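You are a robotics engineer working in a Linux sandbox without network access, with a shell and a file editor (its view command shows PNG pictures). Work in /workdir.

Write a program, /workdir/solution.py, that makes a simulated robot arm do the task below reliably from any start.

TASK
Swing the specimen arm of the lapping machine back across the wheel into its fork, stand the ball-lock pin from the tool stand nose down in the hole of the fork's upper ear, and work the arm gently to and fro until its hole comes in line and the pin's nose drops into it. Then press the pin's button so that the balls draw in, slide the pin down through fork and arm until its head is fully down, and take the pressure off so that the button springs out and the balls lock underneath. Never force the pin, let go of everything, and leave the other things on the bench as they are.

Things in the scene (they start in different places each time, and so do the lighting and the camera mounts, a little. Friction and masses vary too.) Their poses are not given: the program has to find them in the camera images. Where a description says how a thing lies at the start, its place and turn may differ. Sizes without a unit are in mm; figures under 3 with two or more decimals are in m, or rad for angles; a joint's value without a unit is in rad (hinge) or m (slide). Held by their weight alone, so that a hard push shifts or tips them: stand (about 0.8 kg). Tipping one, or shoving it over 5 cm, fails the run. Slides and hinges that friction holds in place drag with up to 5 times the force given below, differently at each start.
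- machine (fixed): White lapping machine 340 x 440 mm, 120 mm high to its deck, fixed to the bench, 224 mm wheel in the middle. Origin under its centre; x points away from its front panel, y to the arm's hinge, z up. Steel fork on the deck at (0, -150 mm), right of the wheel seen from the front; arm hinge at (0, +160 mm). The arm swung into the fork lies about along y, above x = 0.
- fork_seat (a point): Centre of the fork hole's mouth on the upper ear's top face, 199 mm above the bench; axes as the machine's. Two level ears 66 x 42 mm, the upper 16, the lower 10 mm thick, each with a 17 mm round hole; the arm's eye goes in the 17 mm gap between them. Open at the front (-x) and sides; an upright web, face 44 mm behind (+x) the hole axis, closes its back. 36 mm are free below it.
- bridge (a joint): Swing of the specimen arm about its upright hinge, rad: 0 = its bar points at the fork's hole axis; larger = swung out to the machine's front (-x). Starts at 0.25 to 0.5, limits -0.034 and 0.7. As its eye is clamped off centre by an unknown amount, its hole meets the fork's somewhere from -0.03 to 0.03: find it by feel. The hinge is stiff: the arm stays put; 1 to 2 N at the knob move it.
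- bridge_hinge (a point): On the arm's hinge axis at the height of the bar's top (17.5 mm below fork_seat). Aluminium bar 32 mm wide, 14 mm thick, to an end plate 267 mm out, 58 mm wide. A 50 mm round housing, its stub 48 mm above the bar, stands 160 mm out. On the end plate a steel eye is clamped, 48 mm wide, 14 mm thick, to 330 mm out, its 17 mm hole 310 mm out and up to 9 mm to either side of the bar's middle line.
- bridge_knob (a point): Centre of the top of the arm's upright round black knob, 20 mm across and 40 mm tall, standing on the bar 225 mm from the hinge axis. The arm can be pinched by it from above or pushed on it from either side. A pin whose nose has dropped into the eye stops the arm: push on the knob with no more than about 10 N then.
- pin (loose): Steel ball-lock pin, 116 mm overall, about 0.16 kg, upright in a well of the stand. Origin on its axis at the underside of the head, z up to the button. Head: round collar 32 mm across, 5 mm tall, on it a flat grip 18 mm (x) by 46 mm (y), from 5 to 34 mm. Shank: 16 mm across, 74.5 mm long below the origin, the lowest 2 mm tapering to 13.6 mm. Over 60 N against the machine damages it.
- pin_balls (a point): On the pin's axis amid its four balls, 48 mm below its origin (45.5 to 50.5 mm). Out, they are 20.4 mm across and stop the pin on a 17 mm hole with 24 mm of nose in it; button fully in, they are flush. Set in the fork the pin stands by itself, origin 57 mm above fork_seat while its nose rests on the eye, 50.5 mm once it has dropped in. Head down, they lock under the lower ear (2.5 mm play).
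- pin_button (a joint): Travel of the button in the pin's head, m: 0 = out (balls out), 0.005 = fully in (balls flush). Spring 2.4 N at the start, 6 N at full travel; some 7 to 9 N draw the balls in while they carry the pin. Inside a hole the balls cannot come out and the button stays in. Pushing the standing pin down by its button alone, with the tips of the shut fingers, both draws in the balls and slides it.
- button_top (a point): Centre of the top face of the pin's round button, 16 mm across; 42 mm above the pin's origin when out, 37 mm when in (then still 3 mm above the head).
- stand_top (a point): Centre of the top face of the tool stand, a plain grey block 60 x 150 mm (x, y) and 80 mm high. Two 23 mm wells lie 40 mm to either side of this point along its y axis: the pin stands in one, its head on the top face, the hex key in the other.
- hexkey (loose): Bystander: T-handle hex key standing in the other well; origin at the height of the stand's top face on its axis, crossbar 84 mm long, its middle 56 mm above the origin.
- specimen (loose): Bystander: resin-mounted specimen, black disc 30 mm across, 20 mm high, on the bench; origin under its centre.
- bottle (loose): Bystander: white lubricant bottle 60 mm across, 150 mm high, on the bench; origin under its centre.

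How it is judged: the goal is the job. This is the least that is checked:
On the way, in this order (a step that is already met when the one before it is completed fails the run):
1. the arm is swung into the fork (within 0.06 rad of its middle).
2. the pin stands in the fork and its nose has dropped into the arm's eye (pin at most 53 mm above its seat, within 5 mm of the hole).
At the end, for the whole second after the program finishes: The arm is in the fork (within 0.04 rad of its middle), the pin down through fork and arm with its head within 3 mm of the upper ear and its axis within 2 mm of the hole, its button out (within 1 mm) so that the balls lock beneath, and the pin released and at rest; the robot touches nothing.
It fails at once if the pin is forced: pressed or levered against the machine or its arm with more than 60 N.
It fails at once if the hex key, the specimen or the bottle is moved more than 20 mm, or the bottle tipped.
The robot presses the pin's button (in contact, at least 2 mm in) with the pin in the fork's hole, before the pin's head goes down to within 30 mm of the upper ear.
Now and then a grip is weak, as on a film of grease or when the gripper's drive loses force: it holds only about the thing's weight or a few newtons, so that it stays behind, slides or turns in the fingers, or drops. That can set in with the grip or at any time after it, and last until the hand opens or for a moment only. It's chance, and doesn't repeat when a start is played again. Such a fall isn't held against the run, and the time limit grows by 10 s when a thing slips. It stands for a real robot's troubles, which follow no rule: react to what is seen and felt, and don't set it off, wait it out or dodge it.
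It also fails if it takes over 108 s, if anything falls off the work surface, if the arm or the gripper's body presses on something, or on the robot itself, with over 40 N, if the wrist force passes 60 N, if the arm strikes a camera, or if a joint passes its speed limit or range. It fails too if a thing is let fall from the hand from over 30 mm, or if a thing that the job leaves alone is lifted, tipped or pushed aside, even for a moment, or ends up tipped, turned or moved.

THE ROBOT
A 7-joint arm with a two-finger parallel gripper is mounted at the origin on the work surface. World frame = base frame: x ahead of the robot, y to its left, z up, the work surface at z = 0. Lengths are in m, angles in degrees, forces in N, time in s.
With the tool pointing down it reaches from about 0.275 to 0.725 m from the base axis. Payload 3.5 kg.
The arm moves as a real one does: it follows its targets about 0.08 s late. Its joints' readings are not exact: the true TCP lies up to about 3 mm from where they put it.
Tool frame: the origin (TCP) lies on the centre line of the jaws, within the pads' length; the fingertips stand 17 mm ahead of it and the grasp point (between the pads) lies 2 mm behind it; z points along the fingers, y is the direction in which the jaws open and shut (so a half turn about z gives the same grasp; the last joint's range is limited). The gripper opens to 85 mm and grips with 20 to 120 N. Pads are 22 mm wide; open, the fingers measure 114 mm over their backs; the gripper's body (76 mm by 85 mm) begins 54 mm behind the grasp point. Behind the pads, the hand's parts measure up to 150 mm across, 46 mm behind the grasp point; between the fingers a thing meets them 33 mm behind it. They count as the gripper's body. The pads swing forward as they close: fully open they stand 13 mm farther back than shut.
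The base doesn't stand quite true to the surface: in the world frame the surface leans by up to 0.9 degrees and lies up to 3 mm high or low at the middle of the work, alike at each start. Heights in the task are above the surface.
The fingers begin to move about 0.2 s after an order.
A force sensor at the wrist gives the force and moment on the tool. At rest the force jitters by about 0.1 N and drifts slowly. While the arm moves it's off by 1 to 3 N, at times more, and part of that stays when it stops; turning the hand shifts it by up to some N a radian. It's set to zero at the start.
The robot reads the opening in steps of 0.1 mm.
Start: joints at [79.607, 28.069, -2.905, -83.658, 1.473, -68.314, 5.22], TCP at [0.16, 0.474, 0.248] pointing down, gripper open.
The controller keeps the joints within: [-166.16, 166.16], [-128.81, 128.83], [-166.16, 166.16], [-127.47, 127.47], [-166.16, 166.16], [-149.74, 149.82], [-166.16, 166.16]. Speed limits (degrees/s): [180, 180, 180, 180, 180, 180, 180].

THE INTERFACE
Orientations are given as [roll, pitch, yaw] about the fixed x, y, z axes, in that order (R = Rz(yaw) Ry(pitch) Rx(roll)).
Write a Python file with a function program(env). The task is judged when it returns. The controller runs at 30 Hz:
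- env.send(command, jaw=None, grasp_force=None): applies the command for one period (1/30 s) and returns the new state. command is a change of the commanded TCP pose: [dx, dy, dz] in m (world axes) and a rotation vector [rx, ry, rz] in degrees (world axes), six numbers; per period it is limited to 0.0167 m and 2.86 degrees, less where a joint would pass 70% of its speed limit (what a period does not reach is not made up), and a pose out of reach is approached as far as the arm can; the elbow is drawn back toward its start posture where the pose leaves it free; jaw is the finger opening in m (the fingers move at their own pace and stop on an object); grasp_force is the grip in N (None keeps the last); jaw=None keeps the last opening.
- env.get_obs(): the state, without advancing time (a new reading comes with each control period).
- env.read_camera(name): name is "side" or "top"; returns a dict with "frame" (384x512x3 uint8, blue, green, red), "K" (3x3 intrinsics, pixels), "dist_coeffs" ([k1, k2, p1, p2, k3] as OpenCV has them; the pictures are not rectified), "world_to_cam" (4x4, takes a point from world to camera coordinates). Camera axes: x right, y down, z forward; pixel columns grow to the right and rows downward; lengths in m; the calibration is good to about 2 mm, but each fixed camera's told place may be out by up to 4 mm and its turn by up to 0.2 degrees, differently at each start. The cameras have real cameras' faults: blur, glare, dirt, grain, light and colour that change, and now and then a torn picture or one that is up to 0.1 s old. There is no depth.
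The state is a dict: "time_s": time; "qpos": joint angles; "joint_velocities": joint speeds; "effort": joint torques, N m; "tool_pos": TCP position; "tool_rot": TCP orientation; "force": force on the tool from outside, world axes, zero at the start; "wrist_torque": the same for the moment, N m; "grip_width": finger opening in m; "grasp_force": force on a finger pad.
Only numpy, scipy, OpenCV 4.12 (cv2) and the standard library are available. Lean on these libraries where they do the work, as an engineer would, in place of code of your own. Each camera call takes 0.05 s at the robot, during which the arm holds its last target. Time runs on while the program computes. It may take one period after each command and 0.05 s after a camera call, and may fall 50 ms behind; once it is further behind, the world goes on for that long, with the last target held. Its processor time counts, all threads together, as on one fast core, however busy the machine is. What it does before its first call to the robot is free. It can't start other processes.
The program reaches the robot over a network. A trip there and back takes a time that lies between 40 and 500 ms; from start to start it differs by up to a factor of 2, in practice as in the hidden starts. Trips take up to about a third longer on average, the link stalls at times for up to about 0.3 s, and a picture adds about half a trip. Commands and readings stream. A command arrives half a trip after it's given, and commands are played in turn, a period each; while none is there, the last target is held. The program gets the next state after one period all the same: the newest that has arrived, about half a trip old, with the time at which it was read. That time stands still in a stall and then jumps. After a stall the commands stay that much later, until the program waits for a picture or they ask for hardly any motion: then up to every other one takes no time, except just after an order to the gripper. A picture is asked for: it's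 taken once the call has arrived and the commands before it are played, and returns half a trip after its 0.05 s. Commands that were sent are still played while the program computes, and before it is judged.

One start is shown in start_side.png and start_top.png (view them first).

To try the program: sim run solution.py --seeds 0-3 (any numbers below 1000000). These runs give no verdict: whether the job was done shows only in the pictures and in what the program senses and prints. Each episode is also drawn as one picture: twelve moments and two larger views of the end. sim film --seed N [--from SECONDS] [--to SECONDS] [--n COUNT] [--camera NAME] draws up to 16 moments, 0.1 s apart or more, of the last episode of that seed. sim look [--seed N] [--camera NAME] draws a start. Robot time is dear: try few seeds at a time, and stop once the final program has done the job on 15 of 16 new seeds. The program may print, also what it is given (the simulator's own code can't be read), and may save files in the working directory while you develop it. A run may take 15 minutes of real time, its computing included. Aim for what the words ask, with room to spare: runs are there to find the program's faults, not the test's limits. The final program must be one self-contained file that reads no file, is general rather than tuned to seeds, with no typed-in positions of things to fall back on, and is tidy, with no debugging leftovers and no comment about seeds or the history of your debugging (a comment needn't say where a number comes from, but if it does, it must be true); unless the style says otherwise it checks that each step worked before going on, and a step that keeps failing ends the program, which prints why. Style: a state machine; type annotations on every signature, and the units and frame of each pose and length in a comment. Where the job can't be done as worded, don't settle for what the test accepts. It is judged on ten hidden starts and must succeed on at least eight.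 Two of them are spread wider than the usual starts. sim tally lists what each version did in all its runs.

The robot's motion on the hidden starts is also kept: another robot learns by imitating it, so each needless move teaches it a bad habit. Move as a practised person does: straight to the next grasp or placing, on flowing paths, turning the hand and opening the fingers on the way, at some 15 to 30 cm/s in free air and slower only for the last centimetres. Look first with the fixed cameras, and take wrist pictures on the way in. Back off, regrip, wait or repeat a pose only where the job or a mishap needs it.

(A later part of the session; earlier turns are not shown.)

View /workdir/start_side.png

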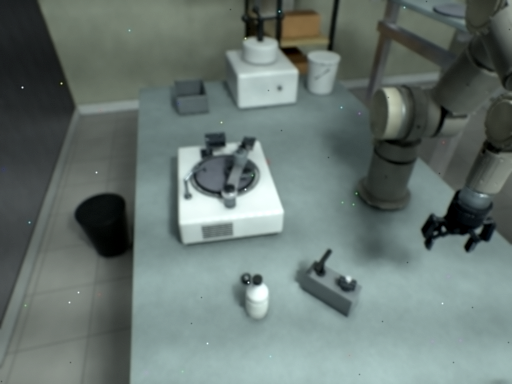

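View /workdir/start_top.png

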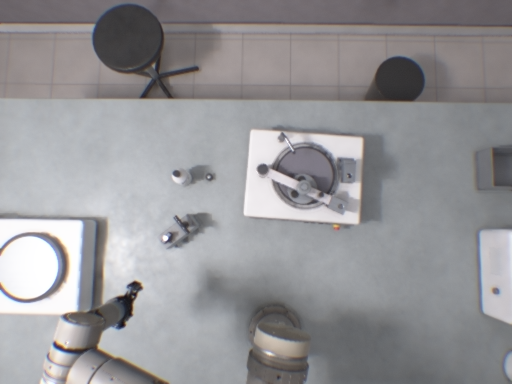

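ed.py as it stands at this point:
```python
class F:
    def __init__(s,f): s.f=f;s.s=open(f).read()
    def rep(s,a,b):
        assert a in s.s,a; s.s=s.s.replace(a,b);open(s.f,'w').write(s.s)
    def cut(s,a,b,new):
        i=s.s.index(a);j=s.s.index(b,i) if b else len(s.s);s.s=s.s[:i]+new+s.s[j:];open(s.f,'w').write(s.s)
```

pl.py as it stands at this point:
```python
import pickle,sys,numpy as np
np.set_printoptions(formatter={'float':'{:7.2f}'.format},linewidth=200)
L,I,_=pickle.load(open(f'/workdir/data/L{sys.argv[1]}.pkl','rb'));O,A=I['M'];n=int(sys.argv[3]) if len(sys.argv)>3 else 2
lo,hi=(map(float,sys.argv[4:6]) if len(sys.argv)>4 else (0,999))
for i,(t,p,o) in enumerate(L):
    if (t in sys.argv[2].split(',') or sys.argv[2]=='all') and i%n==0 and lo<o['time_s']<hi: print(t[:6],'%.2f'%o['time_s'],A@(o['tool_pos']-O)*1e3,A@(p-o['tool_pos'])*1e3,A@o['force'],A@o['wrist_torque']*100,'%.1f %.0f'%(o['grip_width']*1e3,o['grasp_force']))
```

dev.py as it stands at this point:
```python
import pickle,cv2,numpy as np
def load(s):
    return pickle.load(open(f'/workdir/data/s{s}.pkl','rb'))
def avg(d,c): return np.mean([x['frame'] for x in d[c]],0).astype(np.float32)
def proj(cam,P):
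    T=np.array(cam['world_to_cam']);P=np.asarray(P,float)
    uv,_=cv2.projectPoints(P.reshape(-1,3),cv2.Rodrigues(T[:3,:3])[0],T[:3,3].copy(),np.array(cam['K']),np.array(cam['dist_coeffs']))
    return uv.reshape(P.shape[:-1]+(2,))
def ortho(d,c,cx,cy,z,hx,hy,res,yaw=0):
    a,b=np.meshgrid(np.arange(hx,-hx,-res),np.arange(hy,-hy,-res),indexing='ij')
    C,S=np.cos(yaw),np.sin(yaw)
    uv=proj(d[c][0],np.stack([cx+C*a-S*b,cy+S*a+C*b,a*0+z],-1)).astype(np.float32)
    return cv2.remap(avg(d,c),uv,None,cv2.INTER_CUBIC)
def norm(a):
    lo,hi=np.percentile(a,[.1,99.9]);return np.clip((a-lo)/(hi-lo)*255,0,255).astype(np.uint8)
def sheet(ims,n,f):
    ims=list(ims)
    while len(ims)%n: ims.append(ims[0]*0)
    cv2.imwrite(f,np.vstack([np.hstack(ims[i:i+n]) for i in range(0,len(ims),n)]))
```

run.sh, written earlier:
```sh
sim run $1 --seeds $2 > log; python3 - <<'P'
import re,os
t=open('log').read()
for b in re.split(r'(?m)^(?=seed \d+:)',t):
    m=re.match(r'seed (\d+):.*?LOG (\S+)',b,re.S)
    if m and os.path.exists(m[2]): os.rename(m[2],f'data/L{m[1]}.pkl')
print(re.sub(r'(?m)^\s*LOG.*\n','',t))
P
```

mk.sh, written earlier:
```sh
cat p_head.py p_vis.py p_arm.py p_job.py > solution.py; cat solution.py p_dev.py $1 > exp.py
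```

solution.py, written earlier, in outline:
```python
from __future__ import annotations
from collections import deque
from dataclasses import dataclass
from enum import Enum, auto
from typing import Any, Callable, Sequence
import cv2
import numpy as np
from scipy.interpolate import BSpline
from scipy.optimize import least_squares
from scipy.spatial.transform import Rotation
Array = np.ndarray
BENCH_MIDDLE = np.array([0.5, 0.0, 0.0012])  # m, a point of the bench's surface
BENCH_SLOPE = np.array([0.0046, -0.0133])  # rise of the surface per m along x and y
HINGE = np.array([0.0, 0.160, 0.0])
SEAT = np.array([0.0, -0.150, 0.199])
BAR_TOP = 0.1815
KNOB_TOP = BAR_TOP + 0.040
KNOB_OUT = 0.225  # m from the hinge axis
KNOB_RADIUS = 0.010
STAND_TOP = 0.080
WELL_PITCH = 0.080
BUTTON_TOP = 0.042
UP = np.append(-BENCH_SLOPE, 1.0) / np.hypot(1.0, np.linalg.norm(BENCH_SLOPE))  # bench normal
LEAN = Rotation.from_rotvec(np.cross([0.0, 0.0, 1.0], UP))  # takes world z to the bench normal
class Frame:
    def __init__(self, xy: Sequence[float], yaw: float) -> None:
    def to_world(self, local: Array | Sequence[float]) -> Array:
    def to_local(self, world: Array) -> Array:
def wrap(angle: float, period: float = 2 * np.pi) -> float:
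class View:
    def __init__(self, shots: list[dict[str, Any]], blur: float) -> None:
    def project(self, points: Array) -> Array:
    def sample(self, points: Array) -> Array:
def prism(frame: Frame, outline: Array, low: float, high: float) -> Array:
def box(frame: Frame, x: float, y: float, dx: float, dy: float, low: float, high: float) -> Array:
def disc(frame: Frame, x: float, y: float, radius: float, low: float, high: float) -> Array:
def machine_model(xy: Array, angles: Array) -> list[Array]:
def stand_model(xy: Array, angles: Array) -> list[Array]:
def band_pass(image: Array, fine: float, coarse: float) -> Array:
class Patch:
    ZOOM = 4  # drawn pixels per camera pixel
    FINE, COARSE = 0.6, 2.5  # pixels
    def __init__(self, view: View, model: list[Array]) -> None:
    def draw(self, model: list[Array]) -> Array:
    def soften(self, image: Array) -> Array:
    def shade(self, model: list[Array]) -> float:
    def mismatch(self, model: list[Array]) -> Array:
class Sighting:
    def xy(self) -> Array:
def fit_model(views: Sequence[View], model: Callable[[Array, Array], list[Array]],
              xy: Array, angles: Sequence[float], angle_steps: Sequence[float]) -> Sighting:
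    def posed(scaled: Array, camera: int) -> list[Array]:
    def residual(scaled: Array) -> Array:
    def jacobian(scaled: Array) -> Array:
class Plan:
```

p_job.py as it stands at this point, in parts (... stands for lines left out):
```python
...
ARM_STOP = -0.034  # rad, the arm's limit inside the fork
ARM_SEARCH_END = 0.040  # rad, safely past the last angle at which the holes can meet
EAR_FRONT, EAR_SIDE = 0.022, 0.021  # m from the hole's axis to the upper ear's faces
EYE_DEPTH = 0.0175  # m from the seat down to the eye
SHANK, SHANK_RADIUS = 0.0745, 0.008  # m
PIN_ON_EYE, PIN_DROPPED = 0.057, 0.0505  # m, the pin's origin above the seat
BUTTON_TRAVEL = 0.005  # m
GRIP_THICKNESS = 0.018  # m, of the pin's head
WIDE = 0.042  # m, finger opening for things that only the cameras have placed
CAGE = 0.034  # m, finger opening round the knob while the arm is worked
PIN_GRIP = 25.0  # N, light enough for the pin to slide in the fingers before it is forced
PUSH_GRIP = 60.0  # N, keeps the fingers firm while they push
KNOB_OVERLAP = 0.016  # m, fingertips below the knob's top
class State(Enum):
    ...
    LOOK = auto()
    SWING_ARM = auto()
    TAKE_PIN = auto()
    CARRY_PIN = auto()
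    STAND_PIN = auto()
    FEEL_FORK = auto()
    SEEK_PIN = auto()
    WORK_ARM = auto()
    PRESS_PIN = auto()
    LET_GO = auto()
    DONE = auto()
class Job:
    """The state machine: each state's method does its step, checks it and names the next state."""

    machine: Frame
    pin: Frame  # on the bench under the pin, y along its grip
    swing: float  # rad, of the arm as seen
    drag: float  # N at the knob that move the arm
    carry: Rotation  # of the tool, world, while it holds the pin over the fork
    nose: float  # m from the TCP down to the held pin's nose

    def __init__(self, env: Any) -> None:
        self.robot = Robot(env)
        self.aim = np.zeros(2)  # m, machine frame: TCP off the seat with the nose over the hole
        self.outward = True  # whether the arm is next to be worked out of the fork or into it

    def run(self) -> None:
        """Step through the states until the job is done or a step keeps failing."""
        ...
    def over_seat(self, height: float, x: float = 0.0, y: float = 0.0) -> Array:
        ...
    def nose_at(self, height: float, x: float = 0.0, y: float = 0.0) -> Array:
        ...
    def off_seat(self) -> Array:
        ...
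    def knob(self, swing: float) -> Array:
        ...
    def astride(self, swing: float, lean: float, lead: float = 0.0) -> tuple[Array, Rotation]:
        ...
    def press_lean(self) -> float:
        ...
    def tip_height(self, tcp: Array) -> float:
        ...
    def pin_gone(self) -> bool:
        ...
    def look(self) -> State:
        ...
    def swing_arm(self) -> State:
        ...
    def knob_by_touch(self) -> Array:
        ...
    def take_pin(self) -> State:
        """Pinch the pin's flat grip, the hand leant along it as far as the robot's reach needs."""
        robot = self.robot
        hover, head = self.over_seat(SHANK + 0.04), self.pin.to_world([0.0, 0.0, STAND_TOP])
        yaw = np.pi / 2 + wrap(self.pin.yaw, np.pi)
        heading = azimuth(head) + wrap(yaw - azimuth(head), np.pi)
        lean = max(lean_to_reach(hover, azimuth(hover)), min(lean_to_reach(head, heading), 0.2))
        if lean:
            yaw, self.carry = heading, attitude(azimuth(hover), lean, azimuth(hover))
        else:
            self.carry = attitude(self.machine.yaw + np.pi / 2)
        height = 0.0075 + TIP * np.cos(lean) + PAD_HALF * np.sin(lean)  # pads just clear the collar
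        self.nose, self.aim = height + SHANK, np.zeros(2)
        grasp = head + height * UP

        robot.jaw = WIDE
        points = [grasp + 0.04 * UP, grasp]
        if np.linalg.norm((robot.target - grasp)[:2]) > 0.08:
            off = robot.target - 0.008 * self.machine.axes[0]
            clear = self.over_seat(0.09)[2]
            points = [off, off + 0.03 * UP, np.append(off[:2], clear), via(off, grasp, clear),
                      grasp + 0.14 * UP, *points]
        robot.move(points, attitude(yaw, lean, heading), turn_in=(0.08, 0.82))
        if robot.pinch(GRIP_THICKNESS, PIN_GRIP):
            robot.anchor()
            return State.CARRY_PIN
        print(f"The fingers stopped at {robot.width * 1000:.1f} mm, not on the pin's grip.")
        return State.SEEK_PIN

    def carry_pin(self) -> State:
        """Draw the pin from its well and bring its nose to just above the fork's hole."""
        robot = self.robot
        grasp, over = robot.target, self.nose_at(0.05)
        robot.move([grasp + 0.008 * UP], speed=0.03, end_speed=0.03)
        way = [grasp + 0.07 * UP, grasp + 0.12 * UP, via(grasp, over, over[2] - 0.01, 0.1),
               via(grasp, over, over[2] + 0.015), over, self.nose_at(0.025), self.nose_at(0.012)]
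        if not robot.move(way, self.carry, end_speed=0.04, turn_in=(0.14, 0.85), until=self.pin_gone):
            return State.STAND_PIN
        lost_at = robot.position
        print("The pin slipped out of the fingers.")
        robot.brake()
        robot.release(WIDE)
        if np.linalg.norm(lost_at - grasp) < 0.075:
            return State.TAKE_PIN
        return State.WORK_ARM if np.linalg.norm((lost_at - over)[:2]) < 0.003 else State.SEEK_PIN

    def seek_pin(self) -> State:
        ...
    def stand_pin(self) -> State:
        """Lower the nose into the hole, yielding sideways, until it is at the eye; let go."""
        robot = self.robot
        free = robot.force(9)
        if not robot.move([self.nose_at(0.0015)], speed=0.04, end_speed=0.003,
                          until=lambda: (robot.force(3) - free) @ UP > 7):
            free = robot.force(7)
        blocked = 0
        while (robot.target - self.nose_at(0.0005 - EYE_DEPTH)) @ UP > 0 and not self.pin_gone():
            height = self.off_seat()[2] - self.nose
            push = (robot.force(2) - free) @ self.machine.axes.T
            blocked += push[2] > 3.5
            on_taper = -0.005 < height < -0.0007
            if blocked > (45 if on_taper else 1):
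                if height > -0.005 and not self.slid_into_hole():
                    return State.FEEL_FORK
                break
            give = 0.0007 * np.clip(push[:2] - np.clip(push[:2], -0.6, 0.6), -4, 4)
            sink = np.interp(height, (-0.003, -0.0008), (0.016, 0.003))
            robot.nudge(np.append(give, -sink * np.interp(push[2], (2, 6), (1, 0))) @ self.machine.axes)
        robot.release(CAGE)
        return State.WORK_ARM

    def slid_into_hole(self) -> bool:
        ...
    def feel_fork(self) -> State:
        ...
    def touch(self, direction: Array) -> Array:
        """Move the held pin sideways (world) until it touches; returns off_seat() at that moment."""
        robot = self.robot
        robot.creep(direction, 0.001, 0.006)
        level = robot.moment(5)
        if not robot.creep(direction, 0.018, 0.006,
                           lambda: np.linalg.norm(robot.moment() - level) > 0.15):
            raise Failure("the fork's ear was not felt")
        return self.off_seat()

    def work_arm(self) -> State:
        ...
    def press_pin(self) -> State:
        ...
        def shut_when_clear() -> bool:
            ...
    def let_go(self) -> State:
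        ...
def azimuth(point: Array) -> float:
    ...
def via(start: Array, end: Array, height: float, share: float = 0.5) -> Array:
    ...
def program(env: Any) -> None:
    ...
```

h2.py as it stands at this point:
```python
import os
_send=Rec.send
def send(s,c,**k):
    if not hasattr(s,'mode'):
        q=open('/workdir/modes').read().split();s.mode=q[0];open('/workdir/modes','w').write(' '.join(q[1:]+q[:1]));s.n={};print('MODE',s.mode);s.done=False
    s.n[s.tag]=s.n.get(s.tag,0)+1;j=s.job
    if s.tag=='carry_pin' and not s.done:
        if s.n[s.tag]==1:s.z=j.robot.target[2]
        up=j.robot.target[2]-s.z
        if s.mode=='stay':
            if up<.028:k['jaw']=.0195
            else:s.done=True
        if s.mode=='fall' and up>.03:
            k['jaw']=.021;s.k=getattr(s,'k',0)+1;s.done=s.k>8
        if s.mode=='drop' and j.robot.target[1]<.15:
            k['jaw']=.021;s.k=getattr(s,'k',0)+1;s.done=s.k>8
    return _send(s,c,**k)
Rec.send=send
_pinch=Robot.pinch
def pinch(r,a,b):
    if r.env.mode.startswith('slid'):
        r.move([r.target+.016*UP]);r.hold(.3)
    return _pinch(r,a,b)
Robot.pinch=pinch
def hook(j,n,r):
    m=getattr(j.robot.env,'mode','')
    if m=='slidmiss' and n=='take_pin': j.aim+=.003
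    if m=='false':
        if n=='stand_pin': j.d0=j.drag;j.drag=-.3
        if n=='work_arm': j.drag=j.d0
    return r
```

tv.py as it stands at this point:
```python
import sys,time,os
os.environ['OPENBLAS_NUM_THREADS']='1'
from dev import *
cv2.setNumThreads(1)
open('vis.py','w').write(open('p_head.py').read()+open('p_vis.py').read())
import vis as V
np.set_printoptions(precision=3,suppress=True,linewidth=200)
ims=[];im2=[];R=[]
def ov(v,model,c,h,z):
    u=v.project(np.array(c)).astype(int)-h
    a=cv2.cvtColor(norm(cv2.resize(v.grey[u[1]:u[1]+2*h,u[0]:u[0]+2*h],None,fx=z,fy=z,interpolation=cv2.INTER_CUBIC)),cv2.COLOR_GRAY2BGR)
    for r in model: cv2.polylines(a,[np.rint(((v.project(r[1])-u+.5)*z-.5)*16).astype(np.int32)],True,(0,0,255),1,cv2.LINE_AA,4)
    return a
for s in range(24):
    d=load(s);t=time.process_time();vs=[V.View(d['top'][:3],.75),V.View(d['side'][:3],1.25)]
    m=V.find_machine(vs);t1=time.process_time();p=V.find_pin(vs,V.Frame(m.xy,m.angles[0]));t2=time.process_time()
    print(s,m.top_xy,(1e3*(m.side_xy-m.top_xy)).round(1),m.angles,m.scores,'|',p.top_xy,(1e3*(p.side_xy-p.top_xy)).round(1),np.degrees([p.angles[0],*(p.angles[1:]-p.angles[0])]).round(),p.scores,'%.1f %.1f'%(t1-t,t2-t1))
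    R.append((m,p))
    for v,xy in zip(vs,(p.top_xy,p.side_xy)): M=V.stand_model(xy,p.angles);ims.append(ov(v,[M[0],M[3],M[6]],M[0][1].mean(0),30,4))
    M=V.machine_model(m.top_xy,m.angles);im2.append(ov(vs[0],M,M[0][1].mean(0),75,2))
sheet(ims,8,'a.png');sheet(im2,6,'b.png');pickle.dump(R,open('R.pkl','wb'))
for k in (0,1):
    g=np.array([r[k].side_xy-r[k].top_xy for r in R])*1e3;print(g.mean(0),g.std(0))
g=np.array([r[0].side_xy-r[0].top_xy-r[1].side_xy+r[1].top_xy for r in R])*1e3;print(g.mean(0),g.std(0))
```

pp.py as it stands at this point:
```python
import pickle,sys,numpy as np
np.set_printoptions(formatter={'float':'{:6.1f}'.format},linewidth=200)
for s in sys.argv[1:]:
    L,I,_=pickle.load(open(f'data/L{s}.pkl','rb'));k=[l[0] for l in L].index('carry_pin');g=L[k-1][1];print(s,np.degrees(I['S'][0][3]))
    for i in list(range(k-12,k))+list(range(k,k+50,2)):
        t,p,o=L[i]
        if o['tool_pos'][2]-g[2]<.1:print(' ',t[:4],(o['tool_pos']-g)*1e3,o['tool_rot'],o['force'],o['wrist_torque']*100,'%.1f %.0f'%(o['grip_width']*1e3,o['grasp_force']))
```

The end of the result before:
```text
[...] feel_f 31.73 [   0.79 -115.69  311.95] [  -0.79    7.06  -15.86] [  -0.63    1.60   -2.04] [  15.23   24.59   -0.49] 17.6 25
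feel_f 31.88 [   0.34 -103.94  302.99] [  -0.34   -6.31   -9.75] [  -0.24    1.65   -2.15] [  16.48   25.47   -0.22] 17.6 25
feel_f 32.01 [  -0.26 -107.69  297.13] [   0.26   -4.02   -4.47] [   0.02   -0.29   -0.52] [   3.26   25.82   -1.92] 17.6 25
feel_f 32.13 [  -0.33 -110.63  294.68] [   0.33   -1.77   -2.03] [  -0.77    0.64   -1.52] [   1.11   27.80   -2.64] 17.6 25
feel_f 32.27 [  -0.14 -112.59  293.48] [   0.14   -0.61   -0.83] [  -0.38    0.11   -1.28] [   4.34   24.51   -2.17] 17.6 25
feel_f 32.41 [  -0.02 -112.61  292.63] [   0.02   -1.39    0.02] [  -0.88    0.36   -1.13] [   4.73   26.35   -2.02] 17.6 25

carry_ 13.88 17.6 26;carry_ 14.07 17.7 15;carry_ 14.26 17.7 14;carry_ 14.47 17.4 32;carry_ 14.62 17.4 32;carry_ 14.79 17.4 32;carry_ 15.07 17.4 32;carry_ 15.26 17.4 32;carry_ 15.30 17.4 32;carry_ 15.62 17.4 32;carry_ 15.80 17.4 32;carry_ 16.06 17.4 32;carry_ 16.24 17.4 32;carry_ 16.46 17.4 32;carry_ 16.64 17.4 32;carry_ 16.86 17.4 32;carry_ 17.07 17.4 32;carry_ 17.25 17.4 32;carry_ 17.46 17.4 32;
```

```bash
cd /workdir; python3 - <<'E'
import pickle,glob,numpy as np
for n in sorted(glob.glob('data/L*')):
    L=[l[2] for l in pickle.load(open(n,'rb'))[0] if l[0]=='carry_pin'];print(n[6:-4],round(np.ptp([o['grip_width'] for o in L])*1e3,2),round(np.ptp([o['grasp_force'] for o in L]),1),end=' | ')
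from ed import F
f=F('p_job.py')
f.cut("        robot.move([grasp + 0.008","        lost_at",'''        width, squeeze, self.slipped = robot.width, robot.obs["grasp_force"], False

        def trouble() -> bool:
            self.slipped |= abs(robot.width - width) > 0.0002 or robot.obs["grasp_force"] < squeeze - 6
            return self.pin_gone() or (self.slipped and np.linalg.norm(robot.target - end) < 0.09)

        end = self.nose_at(0.012)
        way = [grasp + 0.07 * UP, grasp + 0.12 * UP, via(grasp, over, over[2] - 0.01, 0.1),
               via(grasp, over, over[2] + 0.025), over, self.nose_at(0.025), end]
        robot.move([grasp + 0.008 * UP], speed=0.03, end_speed=0.03, until=trouble)
        if not robot.move(way, self.carry, end_speed=0.025, turn_in=(0.14, 0.85), until=trouble):
            return State.STAND_PIN
        if not self.pin_gone():
            print("The grip gave a little: the pin may hang lower in the fingers.")
            robot.move([over, self.nose_at(0.028)], self.carry)
            return State.STAND_PIN
''')
f.rep("lost_at - grasp) < 0.075","lost_at - grasp) < 0.105")
f.rep("points = [grasp + 0.04 * UP, grasp]","points = [grasp + 0.14 * UP, grasp + 0.04 * UP, grasp]")
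f.rep("""via(off, grasp, clear),
                      grasp + 0.14 * UP, *points]""","""via(off, grasp, clear),
                      *points]""")
f.rep("(robot.target - grasp)[:2]) > 0.08","(robot.target - grasp)[:2]) > 0.15")
f.rep("        if not robot.move([self.nose_at(0.0015)], speed=0.04, end_speed=0.003,\n                          until=lambda: (robot.force(3) - free) @ UP > 7):\n",
"""
        def met() -> bool:
            return (robot.force(2) - free) @ UP > 5

        if self.slipped:
            robot.creep(-UP, (robot.target - self.nose_at(0.003)) @ UP, 0.007, met)
        if not (met() or robot.move([self.nose_at(0.0012)], speed=0.025, end_speed=0.003, until=met)):
""")
f.rep("    nose: float  # m from the TCP down to the held pin's nose\n","    nose: float  # m from the TCP down to the held pin's nose\n    slipped: bool  # whether the grip on the pin has given since it was taken\n")
f.rep("robot.creep(direction, 0.018,","robot.creep(direction, 0.026,")
f=F('h2.py');f.rep("    if m=='false':","    if m.startswith('slid') and n=='take_pin': j.robot.obs=dict(j.robot.obs,grip_width=.0175)\n    if m=='false':")
E
echo; bash mk.sh h2.py;for p in "stay 20" "slidmiss 18"; do set -- $p; echo $1 > modes; bash run.sh exp.py $2; done; bash mk.sh; bash run.sh exp.py 24-35; sim tally | tail -3
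```

```text
0 0.48 22.0 | 1 0.0 0.6 | 10 0.0 0.2 | 11 0.0 0.3 | 12 0.0 0.3 | 13 0.0 0.2 | 14 0.0 0.4 | 15 25.82 25.8 | 16 24.51 25.9 | 17 0.0 0.6 | 18 0.0 0.6 | 19 0.36 18.5 | 2 0.0 0.5 | 23 0.0 0.4 | 3 0.0 0.7 | 4 0.0 0.4 | 5 0.0 0.6 | 6 0.0 0.6 | 7 0.0 0.3 | 8 0.0 0.3 | 9 0.0 0.5 | 
seed 20: ran (42.38 s, 1.74 s) | {'wrist_N': 22.33, 'joint_speed': 0.3} | 0.0 LOOK | 0.0 SWING_ARM | MODE stay | corr [-1.5  2.8 -0. ] | 9.7 TAKE_PIN | 14.4 CARRY_PIN | The pin slipped out of the fingers. | 16.5 TAKE_PIN | 18.9 CARRY_PIN | 22.8 STAND_PIN | 26.7 WORK_ARM | The arm is held at -0.018 rad. | 32.0 PRESS_PIN | 39.7 LET_GO | Done
     xy/z N: swing 12/10, take_ 18/15, carry 4/5, stand 2/3, work_ 9/3, press 10/8, let_g 5/11  min grip 0
seed 18: ran (55.08 s, 1.7 s) | {'wrist_N': 16.86, 'joint_speed': 0.39} | 0.0 LOOK | 0.0 SWING_ARM | MODE slidmiss | corr [ 1.3 -6.4  0.1] | 11.0 TAKE_PIN | 17.0 CARRY_PIN | The grip gave a little: the pin may hang lower in the fingers. | 21.3 STAND_PIN | 26.0 FEEL_FORK | aim [-0.7 -2.5] | 33.0 STAND_PIN | 36.9 WORK_ARM | The arm is held at 0.015 rad. | 45.2 PRESS_PIN | 52.3 LET_GO | Done
     xy/z N: swing 12/4, take_ 16/8, carry 4/5, stand 2/19, feel_ 4/4, work_ 8/3, press 10/8, let_g 4/13  min grip 25
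seed 24: ran (39.78 s, 1.86 s) | {'wrist_N': 17.2, 'joint_speed': 0.28} | 0.0 LOOK | 0.0 SWING_ARM | corr [ 0.4 -6.8  0.1] | 10.7 TAKE_PIN | 15.1 CARRY_PIN | 18.9 STAND_PIN | 22.9 WORK_ARM | The arm is held at 0.009 rad. | 30.1 PRESS_PIN | 37.1 LET_GO | Done
     xy/z N: swing 12/6, take_ 15/12, carry 4/4, stand 4/3, work_ 4/4, press 6/7, let_g 3/12  min grip 24
seed 25: ran (39.37 s, 1.79 s) | {'wrist_N': 20.82, 'joint_speed': 0.24} | 0.0 LOOK | 0.0 SWING_ARM | corr [ 1.7 -0.8  0. ] | 11.0 TAKE_PIN | 15.9 CARRY_PIN | 20.3 STAND_PIN | 23.9 WORK_ARM | The arm is held at -0.012 rad. | 29.3 PRESS_PIN | 36.6 LET_GO | Done
     xy/z N: swing 11/8, take_ 18/14, carry 3/4, stand 3/2, work_ 7/4, press 11/8, let_g 2/7  min grip 24
seed 26: ran (39.71 s, 1.58 s) | {'wrist_N': 13.97, 'joint_speed': 0.38} | 0.0 LOOK | 0.0 SWING_ARM | corr [ 2.3 -1.8  0. ] | 10.1 TAKE_PIN | 14.2 CARRY_PIN | 17.8 STAND_PIN | 21.4 WORK_ARM | The arm is held at 0.011 rad. | 29.5 PRESS_PIN | 36.9 LET_GO | Done
     xy/z N: swing 12/5, take_ 14/7, carry 3/5, stand 4/4, work_ 8/6, press 10/8, let_g 4/13  min grip 25
seed 27: ran (39.76 s, 1.74 s) | {'wrist_N': 17.24, 'joint_speed': 0.32} | 0.0 LOOK | 0.0 SWING_ARM | corr [ 0.4  0.6 -0. ] | 10.2 TAKE_PIN | 14.4 CARRY_PIN | 18.0 STAND_PIN | 21.7 WORK_ARM | The arm is held at 0.022 rad. | 29.6 PRESS_PIN | 36.9 LET_GO | Done
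     xy/z N: swing 10/7, take_ 14/12, carry 4/4, stand 2/3, work_ 5/4, press 6/8, let_g 4/12  min grip 25
seed 28: ran (50.62 s, 2.63 s) | {'wrist_N': 39.25, 'joint_speed': 0.55} | 0.0 LOOK | 0.0 SWING_ARM | corr [-0.1 -5.1  0.1] | 10.3 TAKE_PIN | The fingers stopped at 23.9 mm, not on the pin's grip. | 16.5 SEEK_PIN | 19.4 TAKE_PIN | 26.1 CARRY_PIN | 30.3 STAND_PIN | 33.9 WORK_ARM | The arm is held at 0.001 rad. | 41.0 PRESS_PIN | 47.9 LET_GO | Done
     xy/z N: swing 12/4, take_ 16/49, seek_ 6/12, carry 4/7, stand 2/2, work_ 8/3, press 10/8, let_g 4/11  min grip 25
seed 29: ran (36.57 s, 1.6 s) | {'wrist_N': 12.43, 'joint_speed': 0.28} | 0.0 LOOK | 0.0 SWING_ARM | corr [-0.2 -3.3  0. ] | 9.7 TAKE_PIN | 14.4 CARRY_PIN | 18.5 STAND_PIN | 22.2 WORK_ARM | The arm is held at -0.023 rad. | 26.9 PRESS_PIN | 33.8 LET_GO | Done
     xy/z N: swing 7/6, take_ 10/9, carry 4/4, stand 4/3, work_ 6/4, press 7/7, let_g 3/13  min grip 25
seed 30: ran (41.73 s, 1.74 s) | {'wrist_N': 14.88, 'joint_speed': 0.29} | 0.0 LOOK | 0.0 SWING_ARM | corr [ 0.3  0.6 -0. ] | 10.8 TAKE_PIN | 15.5 CARRY_PIN | 19.5 STAND_PIN | 23.5 WORK_ARM | The arm is held at 0.025 rad. | 31.6 PRESS_PIN | 38.7 LET_GO | Done
     xy/z N: swing 11/5, take_ 15/7, carry 8/5, stand 3/4, work_ 5/3, press 8/8, let_g 3/14  min grip 25
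seed 31: ran (36.83 s, 1.57 s) | {'wrist_N': 12.95, 'joint_speed': 0.38} | 0.0 LOOK | 0.0 SWING_ARM | corr [-1.6 -0.2 -0. ] | 9.3 TAKE_PIN | 13.8 CARRY_PIN | 17.5 STAND_PIN | 21.3 WORK_ARM | The arm is held at -0.019 rad. | 27.0 PRESS_PIN | 34.0 LET_GO | Done
     xy/z N: swing 10/5, take_ 12/7, carry 4/8, stand 6/2, work_ 8/4, press 11/8, let_g 4/12  min grip 24
seed 32: ran (43.91 s, 1.56 s) | {'wrist_N': 14.52, 'joint_speed': 0.38} | 0.0 LOOK | 0.0 SWING_ARM | corr [ 0.4 -8.5  0.1] | 10.8 TAKE_PIN | 15.1 CARRY_PIN | 18.9 STAND_PIN | 22.8 WORK_ARM | The arm is held at 0.038 rad. | 33.7 PRESS_PIN | 40.7 LET_GO | Done
     xy/z N: swing 11/4, take_ 11/5, carry 4/4, stand 4/4, work_ 9/4, press 13/8, let_g 4/14  min grip 25
seed 33: ran (48.81 s, 1.8 s) | {'wrist_N': 18.91, 'joint_speed': 0.37} | 0.0 LOOK | 0.0 SWING_ARM | corr [ 1.9 -5.1  0.1] | 10.8 TAKE_PIN | 15.8 CARRY_PIN | 20.1 STAND_PIN | 21.8 FEEL_FORK | aim [-1.4  1.6] | 28.0 STAND_PIN | 31.7 WORK_ARM | The arm is held at -0.003 rad. | 38.9 PRESS_PIN | 45.9 LET_GO | Done
     xy/z N: swing 11/6, take_ 16/12, carry 4/4, stand 2/4, feel_ 6/11, work_ 6/6, press 8/8, let_g 3/14  min grip 25
seed 34: ran (40.38 s, 1.55 s) | {'wrist_N': 20.17, 'joint_speed': 0.28} | 0.0 LOOK | 0.0 SWING_ARM | corr [ 0.7  1.8 -0. ] | 10.1 TAKE_PIN | 14.5 CARRY_PIN | 18.2 STAND_PIN | 22.2 WORK_ARM | The arm is held at 0.022 rad. | 30.1 PRESS_PIN | 37.7 LET_GO | Done
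     xy/z N: swing 11/7, take_ 17/12, carry 3/5, stand 5/3, work_ 7/4, press 10/8, let_g 3/11  min grip 24
seed 35: ran (45.73 s, 1.54 s) | {'wrist_N': 15.27, 'joint_speed': 0.39} | 0.0 LOOK | 0.0 SWING_ARM | corr [ 1.8 -5.6  0.1] | 10.1 TAKE_PIN | 14.8 CARRY_PIN | 19.0 STAND_PIN | 21.0 FEEL_FORK | aim [-0.8  2. ] | 27.3 STAND_PIN | 30.7 WORK_ARM | The arm is held at -0.023 rad. | 36.0 PRESS_PIN | 43.0 LET_GO | Done
     xy/z N: swing 9/5, take_ 13/9, carry 4/5, stand 3/4, feel_ 6/10, work_ 6/3, press 7/7, let_g 3/12  min grip 25
version 9, exp.py: 2 runs, on seeds 18,20; peak wrist force 22 N, highest fall 2 mm, largest shift of a thing to be left alone 1 mm
version 10, exp.py: 12 runs, on seeds 24-35; peak wrist force 39 N, highest fall 3 mm, largest shift of a thing to be left alone 3 mm
The program as it stands hasn't run.
```

```bash
cd /workdir; python3 pl.py 28 take_pin 2 13.9 15.3; cat > t3.py <<'E'
import os,sys
from dev import *
import solution as V
exec(open('tv.py').read().split('R=[]\n')[1].split('for s in range')[0])
ims=[]
for s in sys.argv[1:]:
  L,I,C=pickle.load(open(f'data/L{s}.pkl','rb'))
  for k in range(0,len(C),6):
    vs=[V.View([c for n2,c in C[k:k+6] if n2==n],b) for n,b in(('top',.75),('side',1.25))]
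    m=V.find_machine(vs);p=V.find_pin(vs,V.Frame(m.xy,m.angles[0]));print(s,p.top_xy,p.side_xy,np.degrees(p.angles),p.scores)
    for v,xy in zip(vs,(p.top_xy,p.side_xy)): M=V.stand_model(xy,p.angles);ims+=[ov(v,[],M[0][1].mean(0),30,8),ov(v,[M[0],M[3],M[6]],M[0][1].mean(0),30,8)]
sheet(ims,4,'a.png')
E
python3 t3.py 28
```

View /workdir/a.png

```text
take_p 13.95 [-269.90  427.75  127.64] [  -0.08   -0.04  -19.67] [  -0.04   -1.17    6.39] [  23.70   -3.60   -0.39] 42.0 4
take_p 14.03 [-267.46  430.11  123.83] [  -2.51   -2.40  -17.03] [  -5.38   -2.62   40.25] [ 108.21  140.53   14.85] 42.0 19
take_p 14.07 [-266.18  430.95  121.43] [  -3.80   -3.24  -15.28] [   5.33    3.77    2.97] [  28.30  -60.71  -10.36] 42.0 0
take_p 14.16 [-268.97  428.55  113.71] [  -1.01   -0.84   -7.56] [   0.30    0.79   -1.25] [ -16.15   -8.39   -1.67] 42.0 0
take_p 14.21 [-269.02  428.46  112.14] [  -0.95   -0.74   -5.99] [   1.11    0.52    0.35] [ -12.92  -12.14   -1.15] 42.0 0
take_p 14.28 [-269.46  428.34  109.62] [  -0.52   -0.62   -3.47] [   0.63    0.99    1.00] [  -2.62  -13.05   -1.84] 42.0 0
take_p 14.34 [-269.48  428.15  108.19] [  -0.50   -0.43   -2.04] [   1.39    1.47    1.29] [   2.17  -18.76   -2.98] 42.0 0
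take_p 14.43 [-270.41  427.49  106.57] [   0.43    0.22   -0.42] [   0.01    0.51    1.00] [   4.14  -14.49    0.70] 42.0 0
take_p 14.49 [-270.59  427.37  106.30] [   0.61    0.34   -0.15] [   0.09    0.22    0.81] [  -2.23  -11.37   -1.25] 42.0 0
take_p 14.57 [-270.15  427.76  106.37] [   0.17   -0.05   -0.22] [   0.17    0.85    0.87] [  19.84   -7.10   -2.48] 37.2 1
take_p 14.63 [-269.81  429.46  107.19] [  -0.16   -1.75   -1.04] [  -3.13    5.17    9.78] [ 112.73   63.54   -8.97] 27.7 12
take_p 14.69 [-270.03  430.10  107.42] [   0.06   -2.39   -1.27] [  -4.35    3.40   12.03] [ 112.38   91.13   -4.70] 24.3 18
take_p 14.76 [-270.09  430.13  107.45] [   0.11   -2.42   -1.29] [  -4.11    3.85   10.79] [ 109.26   86.31   -4.62] 23.9 20
take_p 14.80 [-270.12  430.14  107.41] [   0.14   -2.43   -1.26] [  -4.02    3.92   11.57] [ 113.67   84.89   -4.95] 23.9 20
take_p 14.90 [-270.11  430.14  107.41] [   0.13   -2.43   -1.26] [  -4.19    3.94   11.53] [ 112.77   85.33   -5.33] 23.9 20
take_p 14.96 [-270.10  430.13  107.42] [   0.13   -2.42   -1.26] [  -4.20    4.00   11.48] [ 110.48   86.42   -5.65] 23.9 20
take_p 14.97 [-270.11  430.14  107.42] [   0.13   -2.43   -1.26] [  -4.17    3.93   11.41] [ 111.20   87.10   -5.07] 23.9 20
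take_p 15.09 [-270.11  430.13  107.42] [   0.13   -2.42   -1.26] [  -4.07    3.95   11.59] [ 111.94   87.39   -5.58] 23.9 20
take_p 15.16 [-270.11  430.13  107.41] [   0.13   -2.42   -1.26] [  -4.17    3.92   11.52] [ 110.27   85.42   -6.31] 23.9 20
take_p 15.22 [-270.11  430.13  107.41] [   0.13   -2.42   -1.26] [  -4.05    3.85   11.59] [ 111.26   85.33   -4.76] 23.9 20
28 [0.44077329 0.30673543] [0.44602058 0.30772966] [181.47279985 211.68529427 182.36073355] [0.75531179 0.71031606]
28 [0.44076306 0.30669567] [0.44532157 0.30690922] [181.76624212 191.2915015  182.31524176] [0.79265404 0.74780345]
```

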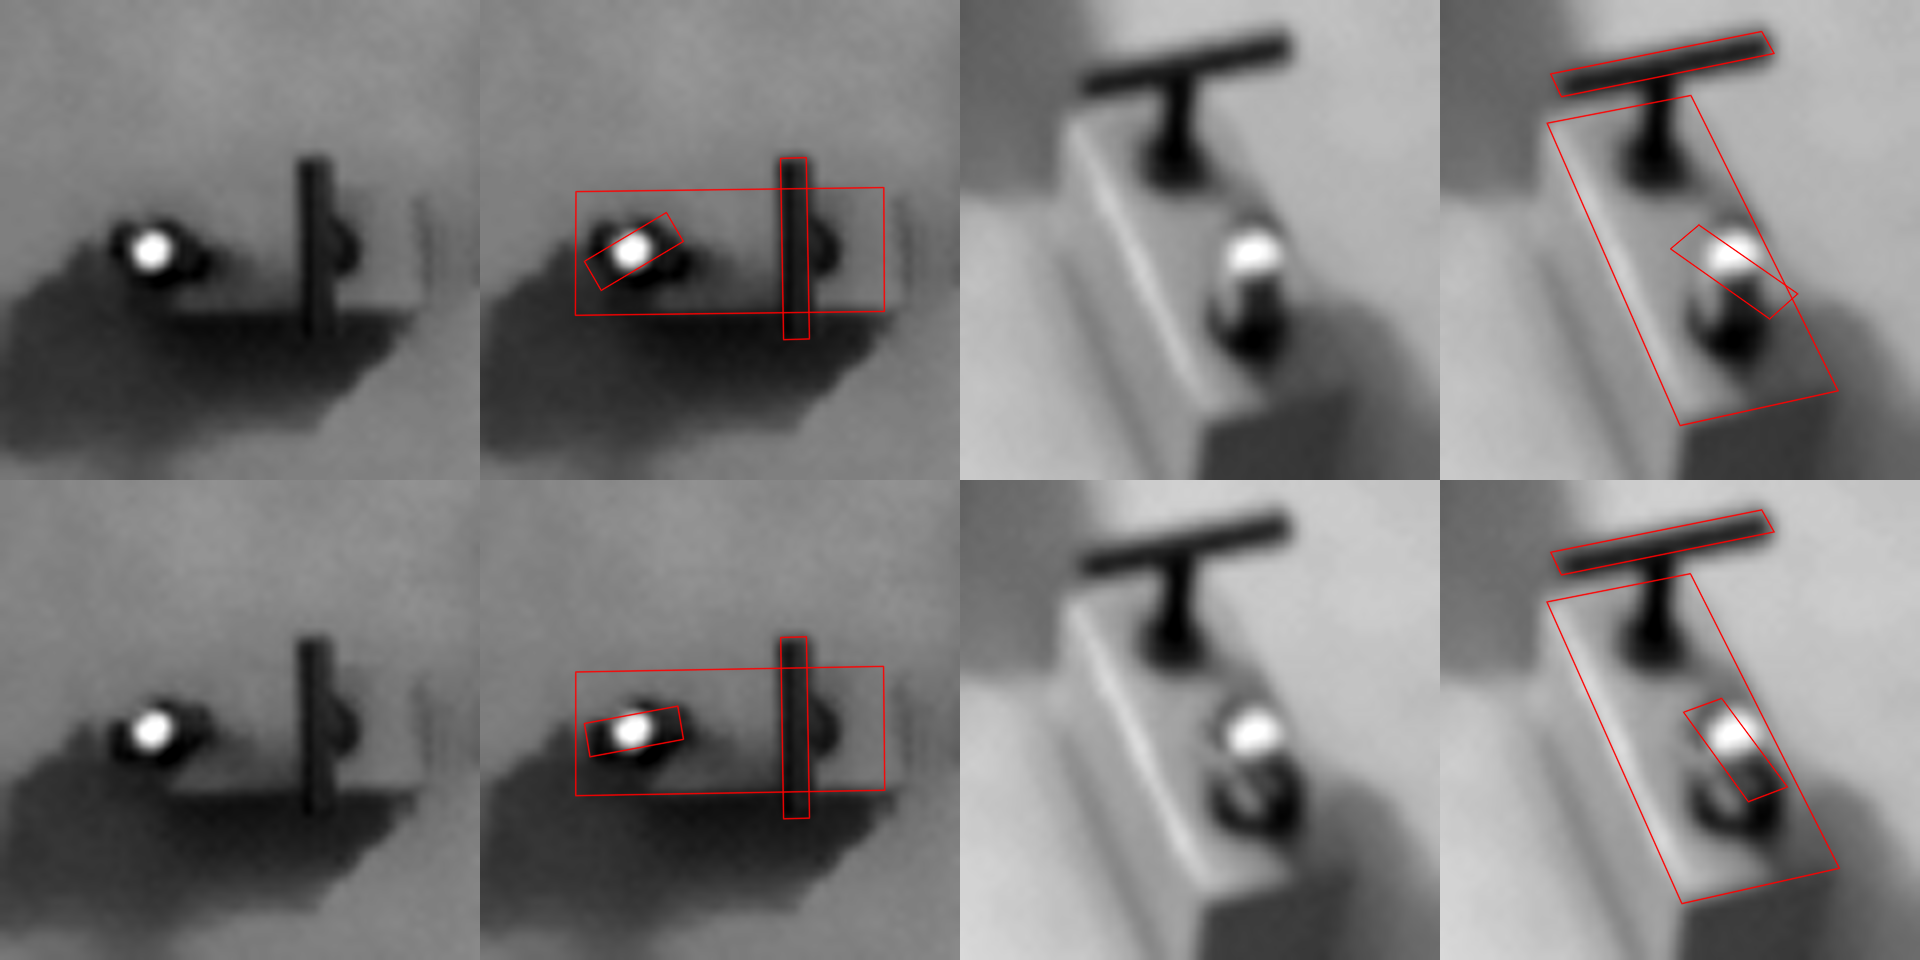

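```bash
cd /workdir; cat > t4.py <<'E'
import os,sys
os.environ['OPENBLAS_NUM_THREADS']='1'
from dev import *
import solution as V
from multiprocessing import Pool
np.set_printoptions(linewidth=220)
def f(s):
    cv2.setNumThreads(1)
    if s<24:d=load(s)
    else:C=pickle.load(open(f'data/L{s}.pkl','rb'))[2];d={n:[c for k,c in C[:6] if k==n] for n in('top','side')}
    vs=[V.View(d['top'][:3],.75),V.View(d['side'][:3],1.25)]
    m=V.find_machine(vs);p=V.find_pin(vs,V.Frame(m.xy,m.angles[0]));A=np.arange(-50,51,5);S=[]
    for v,xy in zip(vs,(p.top_xy,p.side_xy)):
        P=V.Patch(v,V.stand_model(xy,p.angles));S.append([P.shade(V.stand_model(xy,[p.angles[0],p.angles[0]+np.radians(a),p.angles[2]])) for a in A])
    S=np.array(S);t=S.sum(0);b=A[t.argmax()]
    im=norm(ortho(d,'top',*p.top_xy,.11,.04,.04,.0004,p.angles[0]))
    for a,c in((np.radians(b),(0,255,0)),(p.angles[1]-p.angles[0],(0,0,255))):
        for r in(-75,75):cv2.circle(im,(int(100-r*np.cos(a)),int(100+r*np.sin(a))),3,c,-1)
    return f'{s} fit {np.degrees(p.angles[1]-p.angles[0]):.0f} top {A[S[0].argmax()]} side {A[S[1].argmax()]} sum {b} {((t-t.max())*1e3).astype(int)} {p.scores.round(2)}',im
r=Pool(4).map(f,range(36));print('\n'.join(x[0] for x in r));sheet([x[1] for x in r],9,'a.png')
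E
python3 t4.py
```

View /workdir/a.png

```text
0 fit 13 top 5 side 15 sum 15 [-52 -55 -55 -60 -60 -61 -54 -48 -38 -30 -21  -9  -2   0  -3 -11 -19 -30 -39 -45 -49] [0.73 0.69]
1 fit -22 top -25 side -20 sum -20 [-31 -27 -19 -12  -4   0   0  -7 -12 -22 -27 -33 -35 -37 -37 -36 -34 -30 -28 -26 -26] [0.56 0.71]
2 fit 6 top 5 side 10 sum 5 [-145 -148 -142 -133 -119  -98  -83  -56  -37  -18   -5    0    0  -12  -24  -41  -50  -60  -72  -83  -93] [0.62 0.89]
3 fit 2 top 0 side 0 sum 0 [-237 -228 -215 -201 -177 -145 -105  -68  -37  -12    0   -3  -17  -35  -63  -85 -104 -124 -141 -151 -163] [0.7  0.84]
4 fit 14 top 10 side 20 sum 15 [-75 -72 -72 -70 -62 -57 -44 -37 -26 -17  -9  -2   0   0  -4 -10 -20 -29 -38 -46 -52] [0.81 0.74]
5 fit 18 top 20 side 20 sum 20 [-164 -163 -155 -155 -155 -153 -150 -135 -115  -96  -69  -41  -16   -3    0   -5  -26  -38  -60  -81  -98] [0.61 0.61]
6 fit 16 top 15 side 15 sum 15 [-223 -221 -230 -225 -223 -216 -207 -183 -146 -117  -70  -39  -10    0   -4  -23  -51  -79 -112 -134 -156] [0.75 0.83]
7 fit -5 top -5 side -5 sum -5 [ -80  -89  -95 -100  -95  -79  -55  -32  -10    0  -12  -26  -48  -70  -88 -104 -114 -117 -117 -116 -110] [0.67 0.63]
8 fit -15 top -15 side -15 sum -15 [-144 -140 -127 -100  -71  -33  -10    0  -13  -35  -57  -78  -87 -103  -97 -102 -112 -123 -135 -143 -152] [0.69 0.77]
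9 fit 13 top 15 side 15 sum 15 [-140 -135 -130 -128 -129 -123 -112 -103  -92  -65  -38  -15   -1    0   -8  -21  -35  -44  -53  -55  -55] [0.56 0.58]
10 fit 10 top 10 side 10 sum 10 [-104 -101 -102  -94  -89  -78  -69  -54  -37  -23  -10   -3    0   -3   -9  -17  -29  -39  -51  -57  -68] [0.74 0.76]
11 fit -5 top -15 side -5 sum -15 [-66 -66 -55 -47 -29 -18  -7   0  -1  -1 -16 -26 -42 -46 -58 -63 -68 -72 -74 -80 -77] [0.62 0.74]
12 fit -9 top -15 side -10 sum -10 [-62 -61 -56 -36 -31 -20  -9   0   0  -2  -7 -15 -23 -32 -37 -42 -45 -52 -54 -60 -62] [0.62 0.53]
13 fit -6 top -10 side -5 sum -10 [-141 -135 -131 -127 -107  -87  -50  -15    0    0   -4  -19  -38  -61  -74  -92  -99 -107 -119 -124 -132] [0.61 0.92]
14 fit 11 top 10 side 10 sum 10 [-133 -128 -124 -109 -100  -90  -74  -56  -37  -22  -10   -1    0   -3  -14  -25  -42  -57  -73  -86  -98] [0.56 0.5 ]
15 fit 17 top 20 side 15 sum 15 [-140 -142 -144 -152 -149 -148 -141 -131 -108  -78  -48  -26   -7    0    0   -7  -21  -40  -58  -75  -89] [0.68 0.83]
16 fit 6 top 5 side 10 sum 5 [-155 -150 -135 -126 -109  -92  -81  -55  -35  -17   -6    0   -5  -22  -42  -66  -88 -105 -116 -126 -130] [0.73 0.79]
17 fit 28 top 25 side 30 sum 25 [-147 -146 -145 -144 -140 -138 -137 -125 -122 -110  -84  -72  -49  -24   -7    0   -2  -17  -35  -55  -69] [0.53 0.63]
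18 fit 15 top 20 side 15 sum 15 [-171 -168 -164 -160 -160 -153 -141 -129 -115  -96  -57  -32  -10    0   -5  -21  -44  -71  -92 -109 -125] [0.82 0.84]
19 fit 3 top 0 side 5 sum 0 [-91 -84 -80 -73 -62 -52 -36 -26 -14  -4   0   0  -6 -15 -26 -37 -48 -56 -59 -63 -65] [0.77 0.82]
20 fit 2 top -10 side -15 sum -20 [-118 -108  -92  -76  -45  -26    0   -3   -3  -25  -37  -50  -66  -71  -86  -85  -98  -98 -110 -115 -114] [0.62 0.74]
21 fit -11 top -10 side -10 sum -10 [-93 -86 -79 -67 -52 -32 -12  -2   0  -6 -15 -31 -50 -64 -75 -85 -92 -94 -97 -97 -98] [0.72 0.63]
22 fit -8 top -5 side -10 sum -10 [-57 -63 -59 -53 -41 -26 -13  -2   0  -6 -17 -24 -34 -41 -48 -55 -61 -68 -68 -68 -64] [0.69 0.52]
23 fit -3 top -5 side -5 sum -5 [-126 -120 -116 -109 -101  -79  -58  -34  -15    0   -3  -15  -37  -56  -76  -90 -102 -109 -116 -122 -127] [0.75 0.79]
24 fit -5 top -20 side -25 sum -20 [ -78  -70  -63  -34  -13   -1    0  -12  -31  -50  -63  -71  -81  -84  -96 -102 -112 -124 -129 -128 -140] [0.7  0.69]
25 fit 10 top 5 side 10 sum 10 [-186 -194 -190 -186 -175 -158 -135 -102  -80  -43  -15   -2    0   -2  -17  -32  -54  -78  -98 -119 -134] [0.65 0.83]
26 fit 0 top 0 side 0 sum 0 [-119 -120 -122 -123 -118 -108  -83  -58  -26   -5    0   -8  -24  -44  -70  -85 -101 -101 -100  -96  -92] [0.83 0.71]
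27 fit 19 top 25 side 20 sum 20 [-141 -144 -146 -144 -143 -132 -116 -100  -82  -61  -43  -26  -12   -2    0   -2   -5  -22  -31  -42  -54] [0.78 0.68]
28 fit 30 top -15 side -25 sum -20 [-76 -67 -56 -41 -29   0   0  -6 -23 -46 -62 -78 -84 -89 -84 -80 -76 -73 -73 -74 -75] [0.76 0.71]
29 fit 15 top 15 side 15 sum 15 [-109 -109 -114 -111 -108 -109 -101  -88  -70  -55  -30  -15   -5    0   -6  -12  -25  -36  -50  -59  -69] [0.75 0.84]
30 fit -0 top 0 side -5 sum 0 [-109 -108 -110 -112 -110  -96  -76  -48  -21   -7    0   -6  -12  -24  -35  -48  -58  -71  -82  -92 -101] [0.69 0.81]
31 fit -14 top -15 side -10 sum -15 [-55 -53 -41 -39 -23 -15  -5   0  -3 -10 -22 -35 -47 -49 -56 -59 -59 -61 -59 -64 -57] [0.53 0.66]
32 fit -11 top 15 side 15 sum 15 [-106 -109 -107 -105 -103 -101  -98  -95  -91  -69  -50  -27   -8    0   -1  -10  -25  -39  -49  -58  -63] [0.61 0.45]
33 fit -5 top -5 side -5 sum -5 [-37 -37 -37 -34 -33 -26 -19 -10  -4   0  -2 -13 -22 -36 -48 -53 -61 -61 -63 -60 -61] [0.61 0.45]
34 fit -15 top -10 side -40 sum -15 [-17 -14 -11 -11  -6  -6  -1   0  -4 -13 -27 -38 -47 -52 -53 -51 -49 -49 -47 -47 -46] [0.65 0.8 ]
35 fit -9 top -5 side -10 sum -10 [-109 -104  -96  -84  -69  -53  -32  -11    0   -2  -16  -37  -61  -86 -104 -118 -126 -135 -137 -138 -141] [0.84 0.79]
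```

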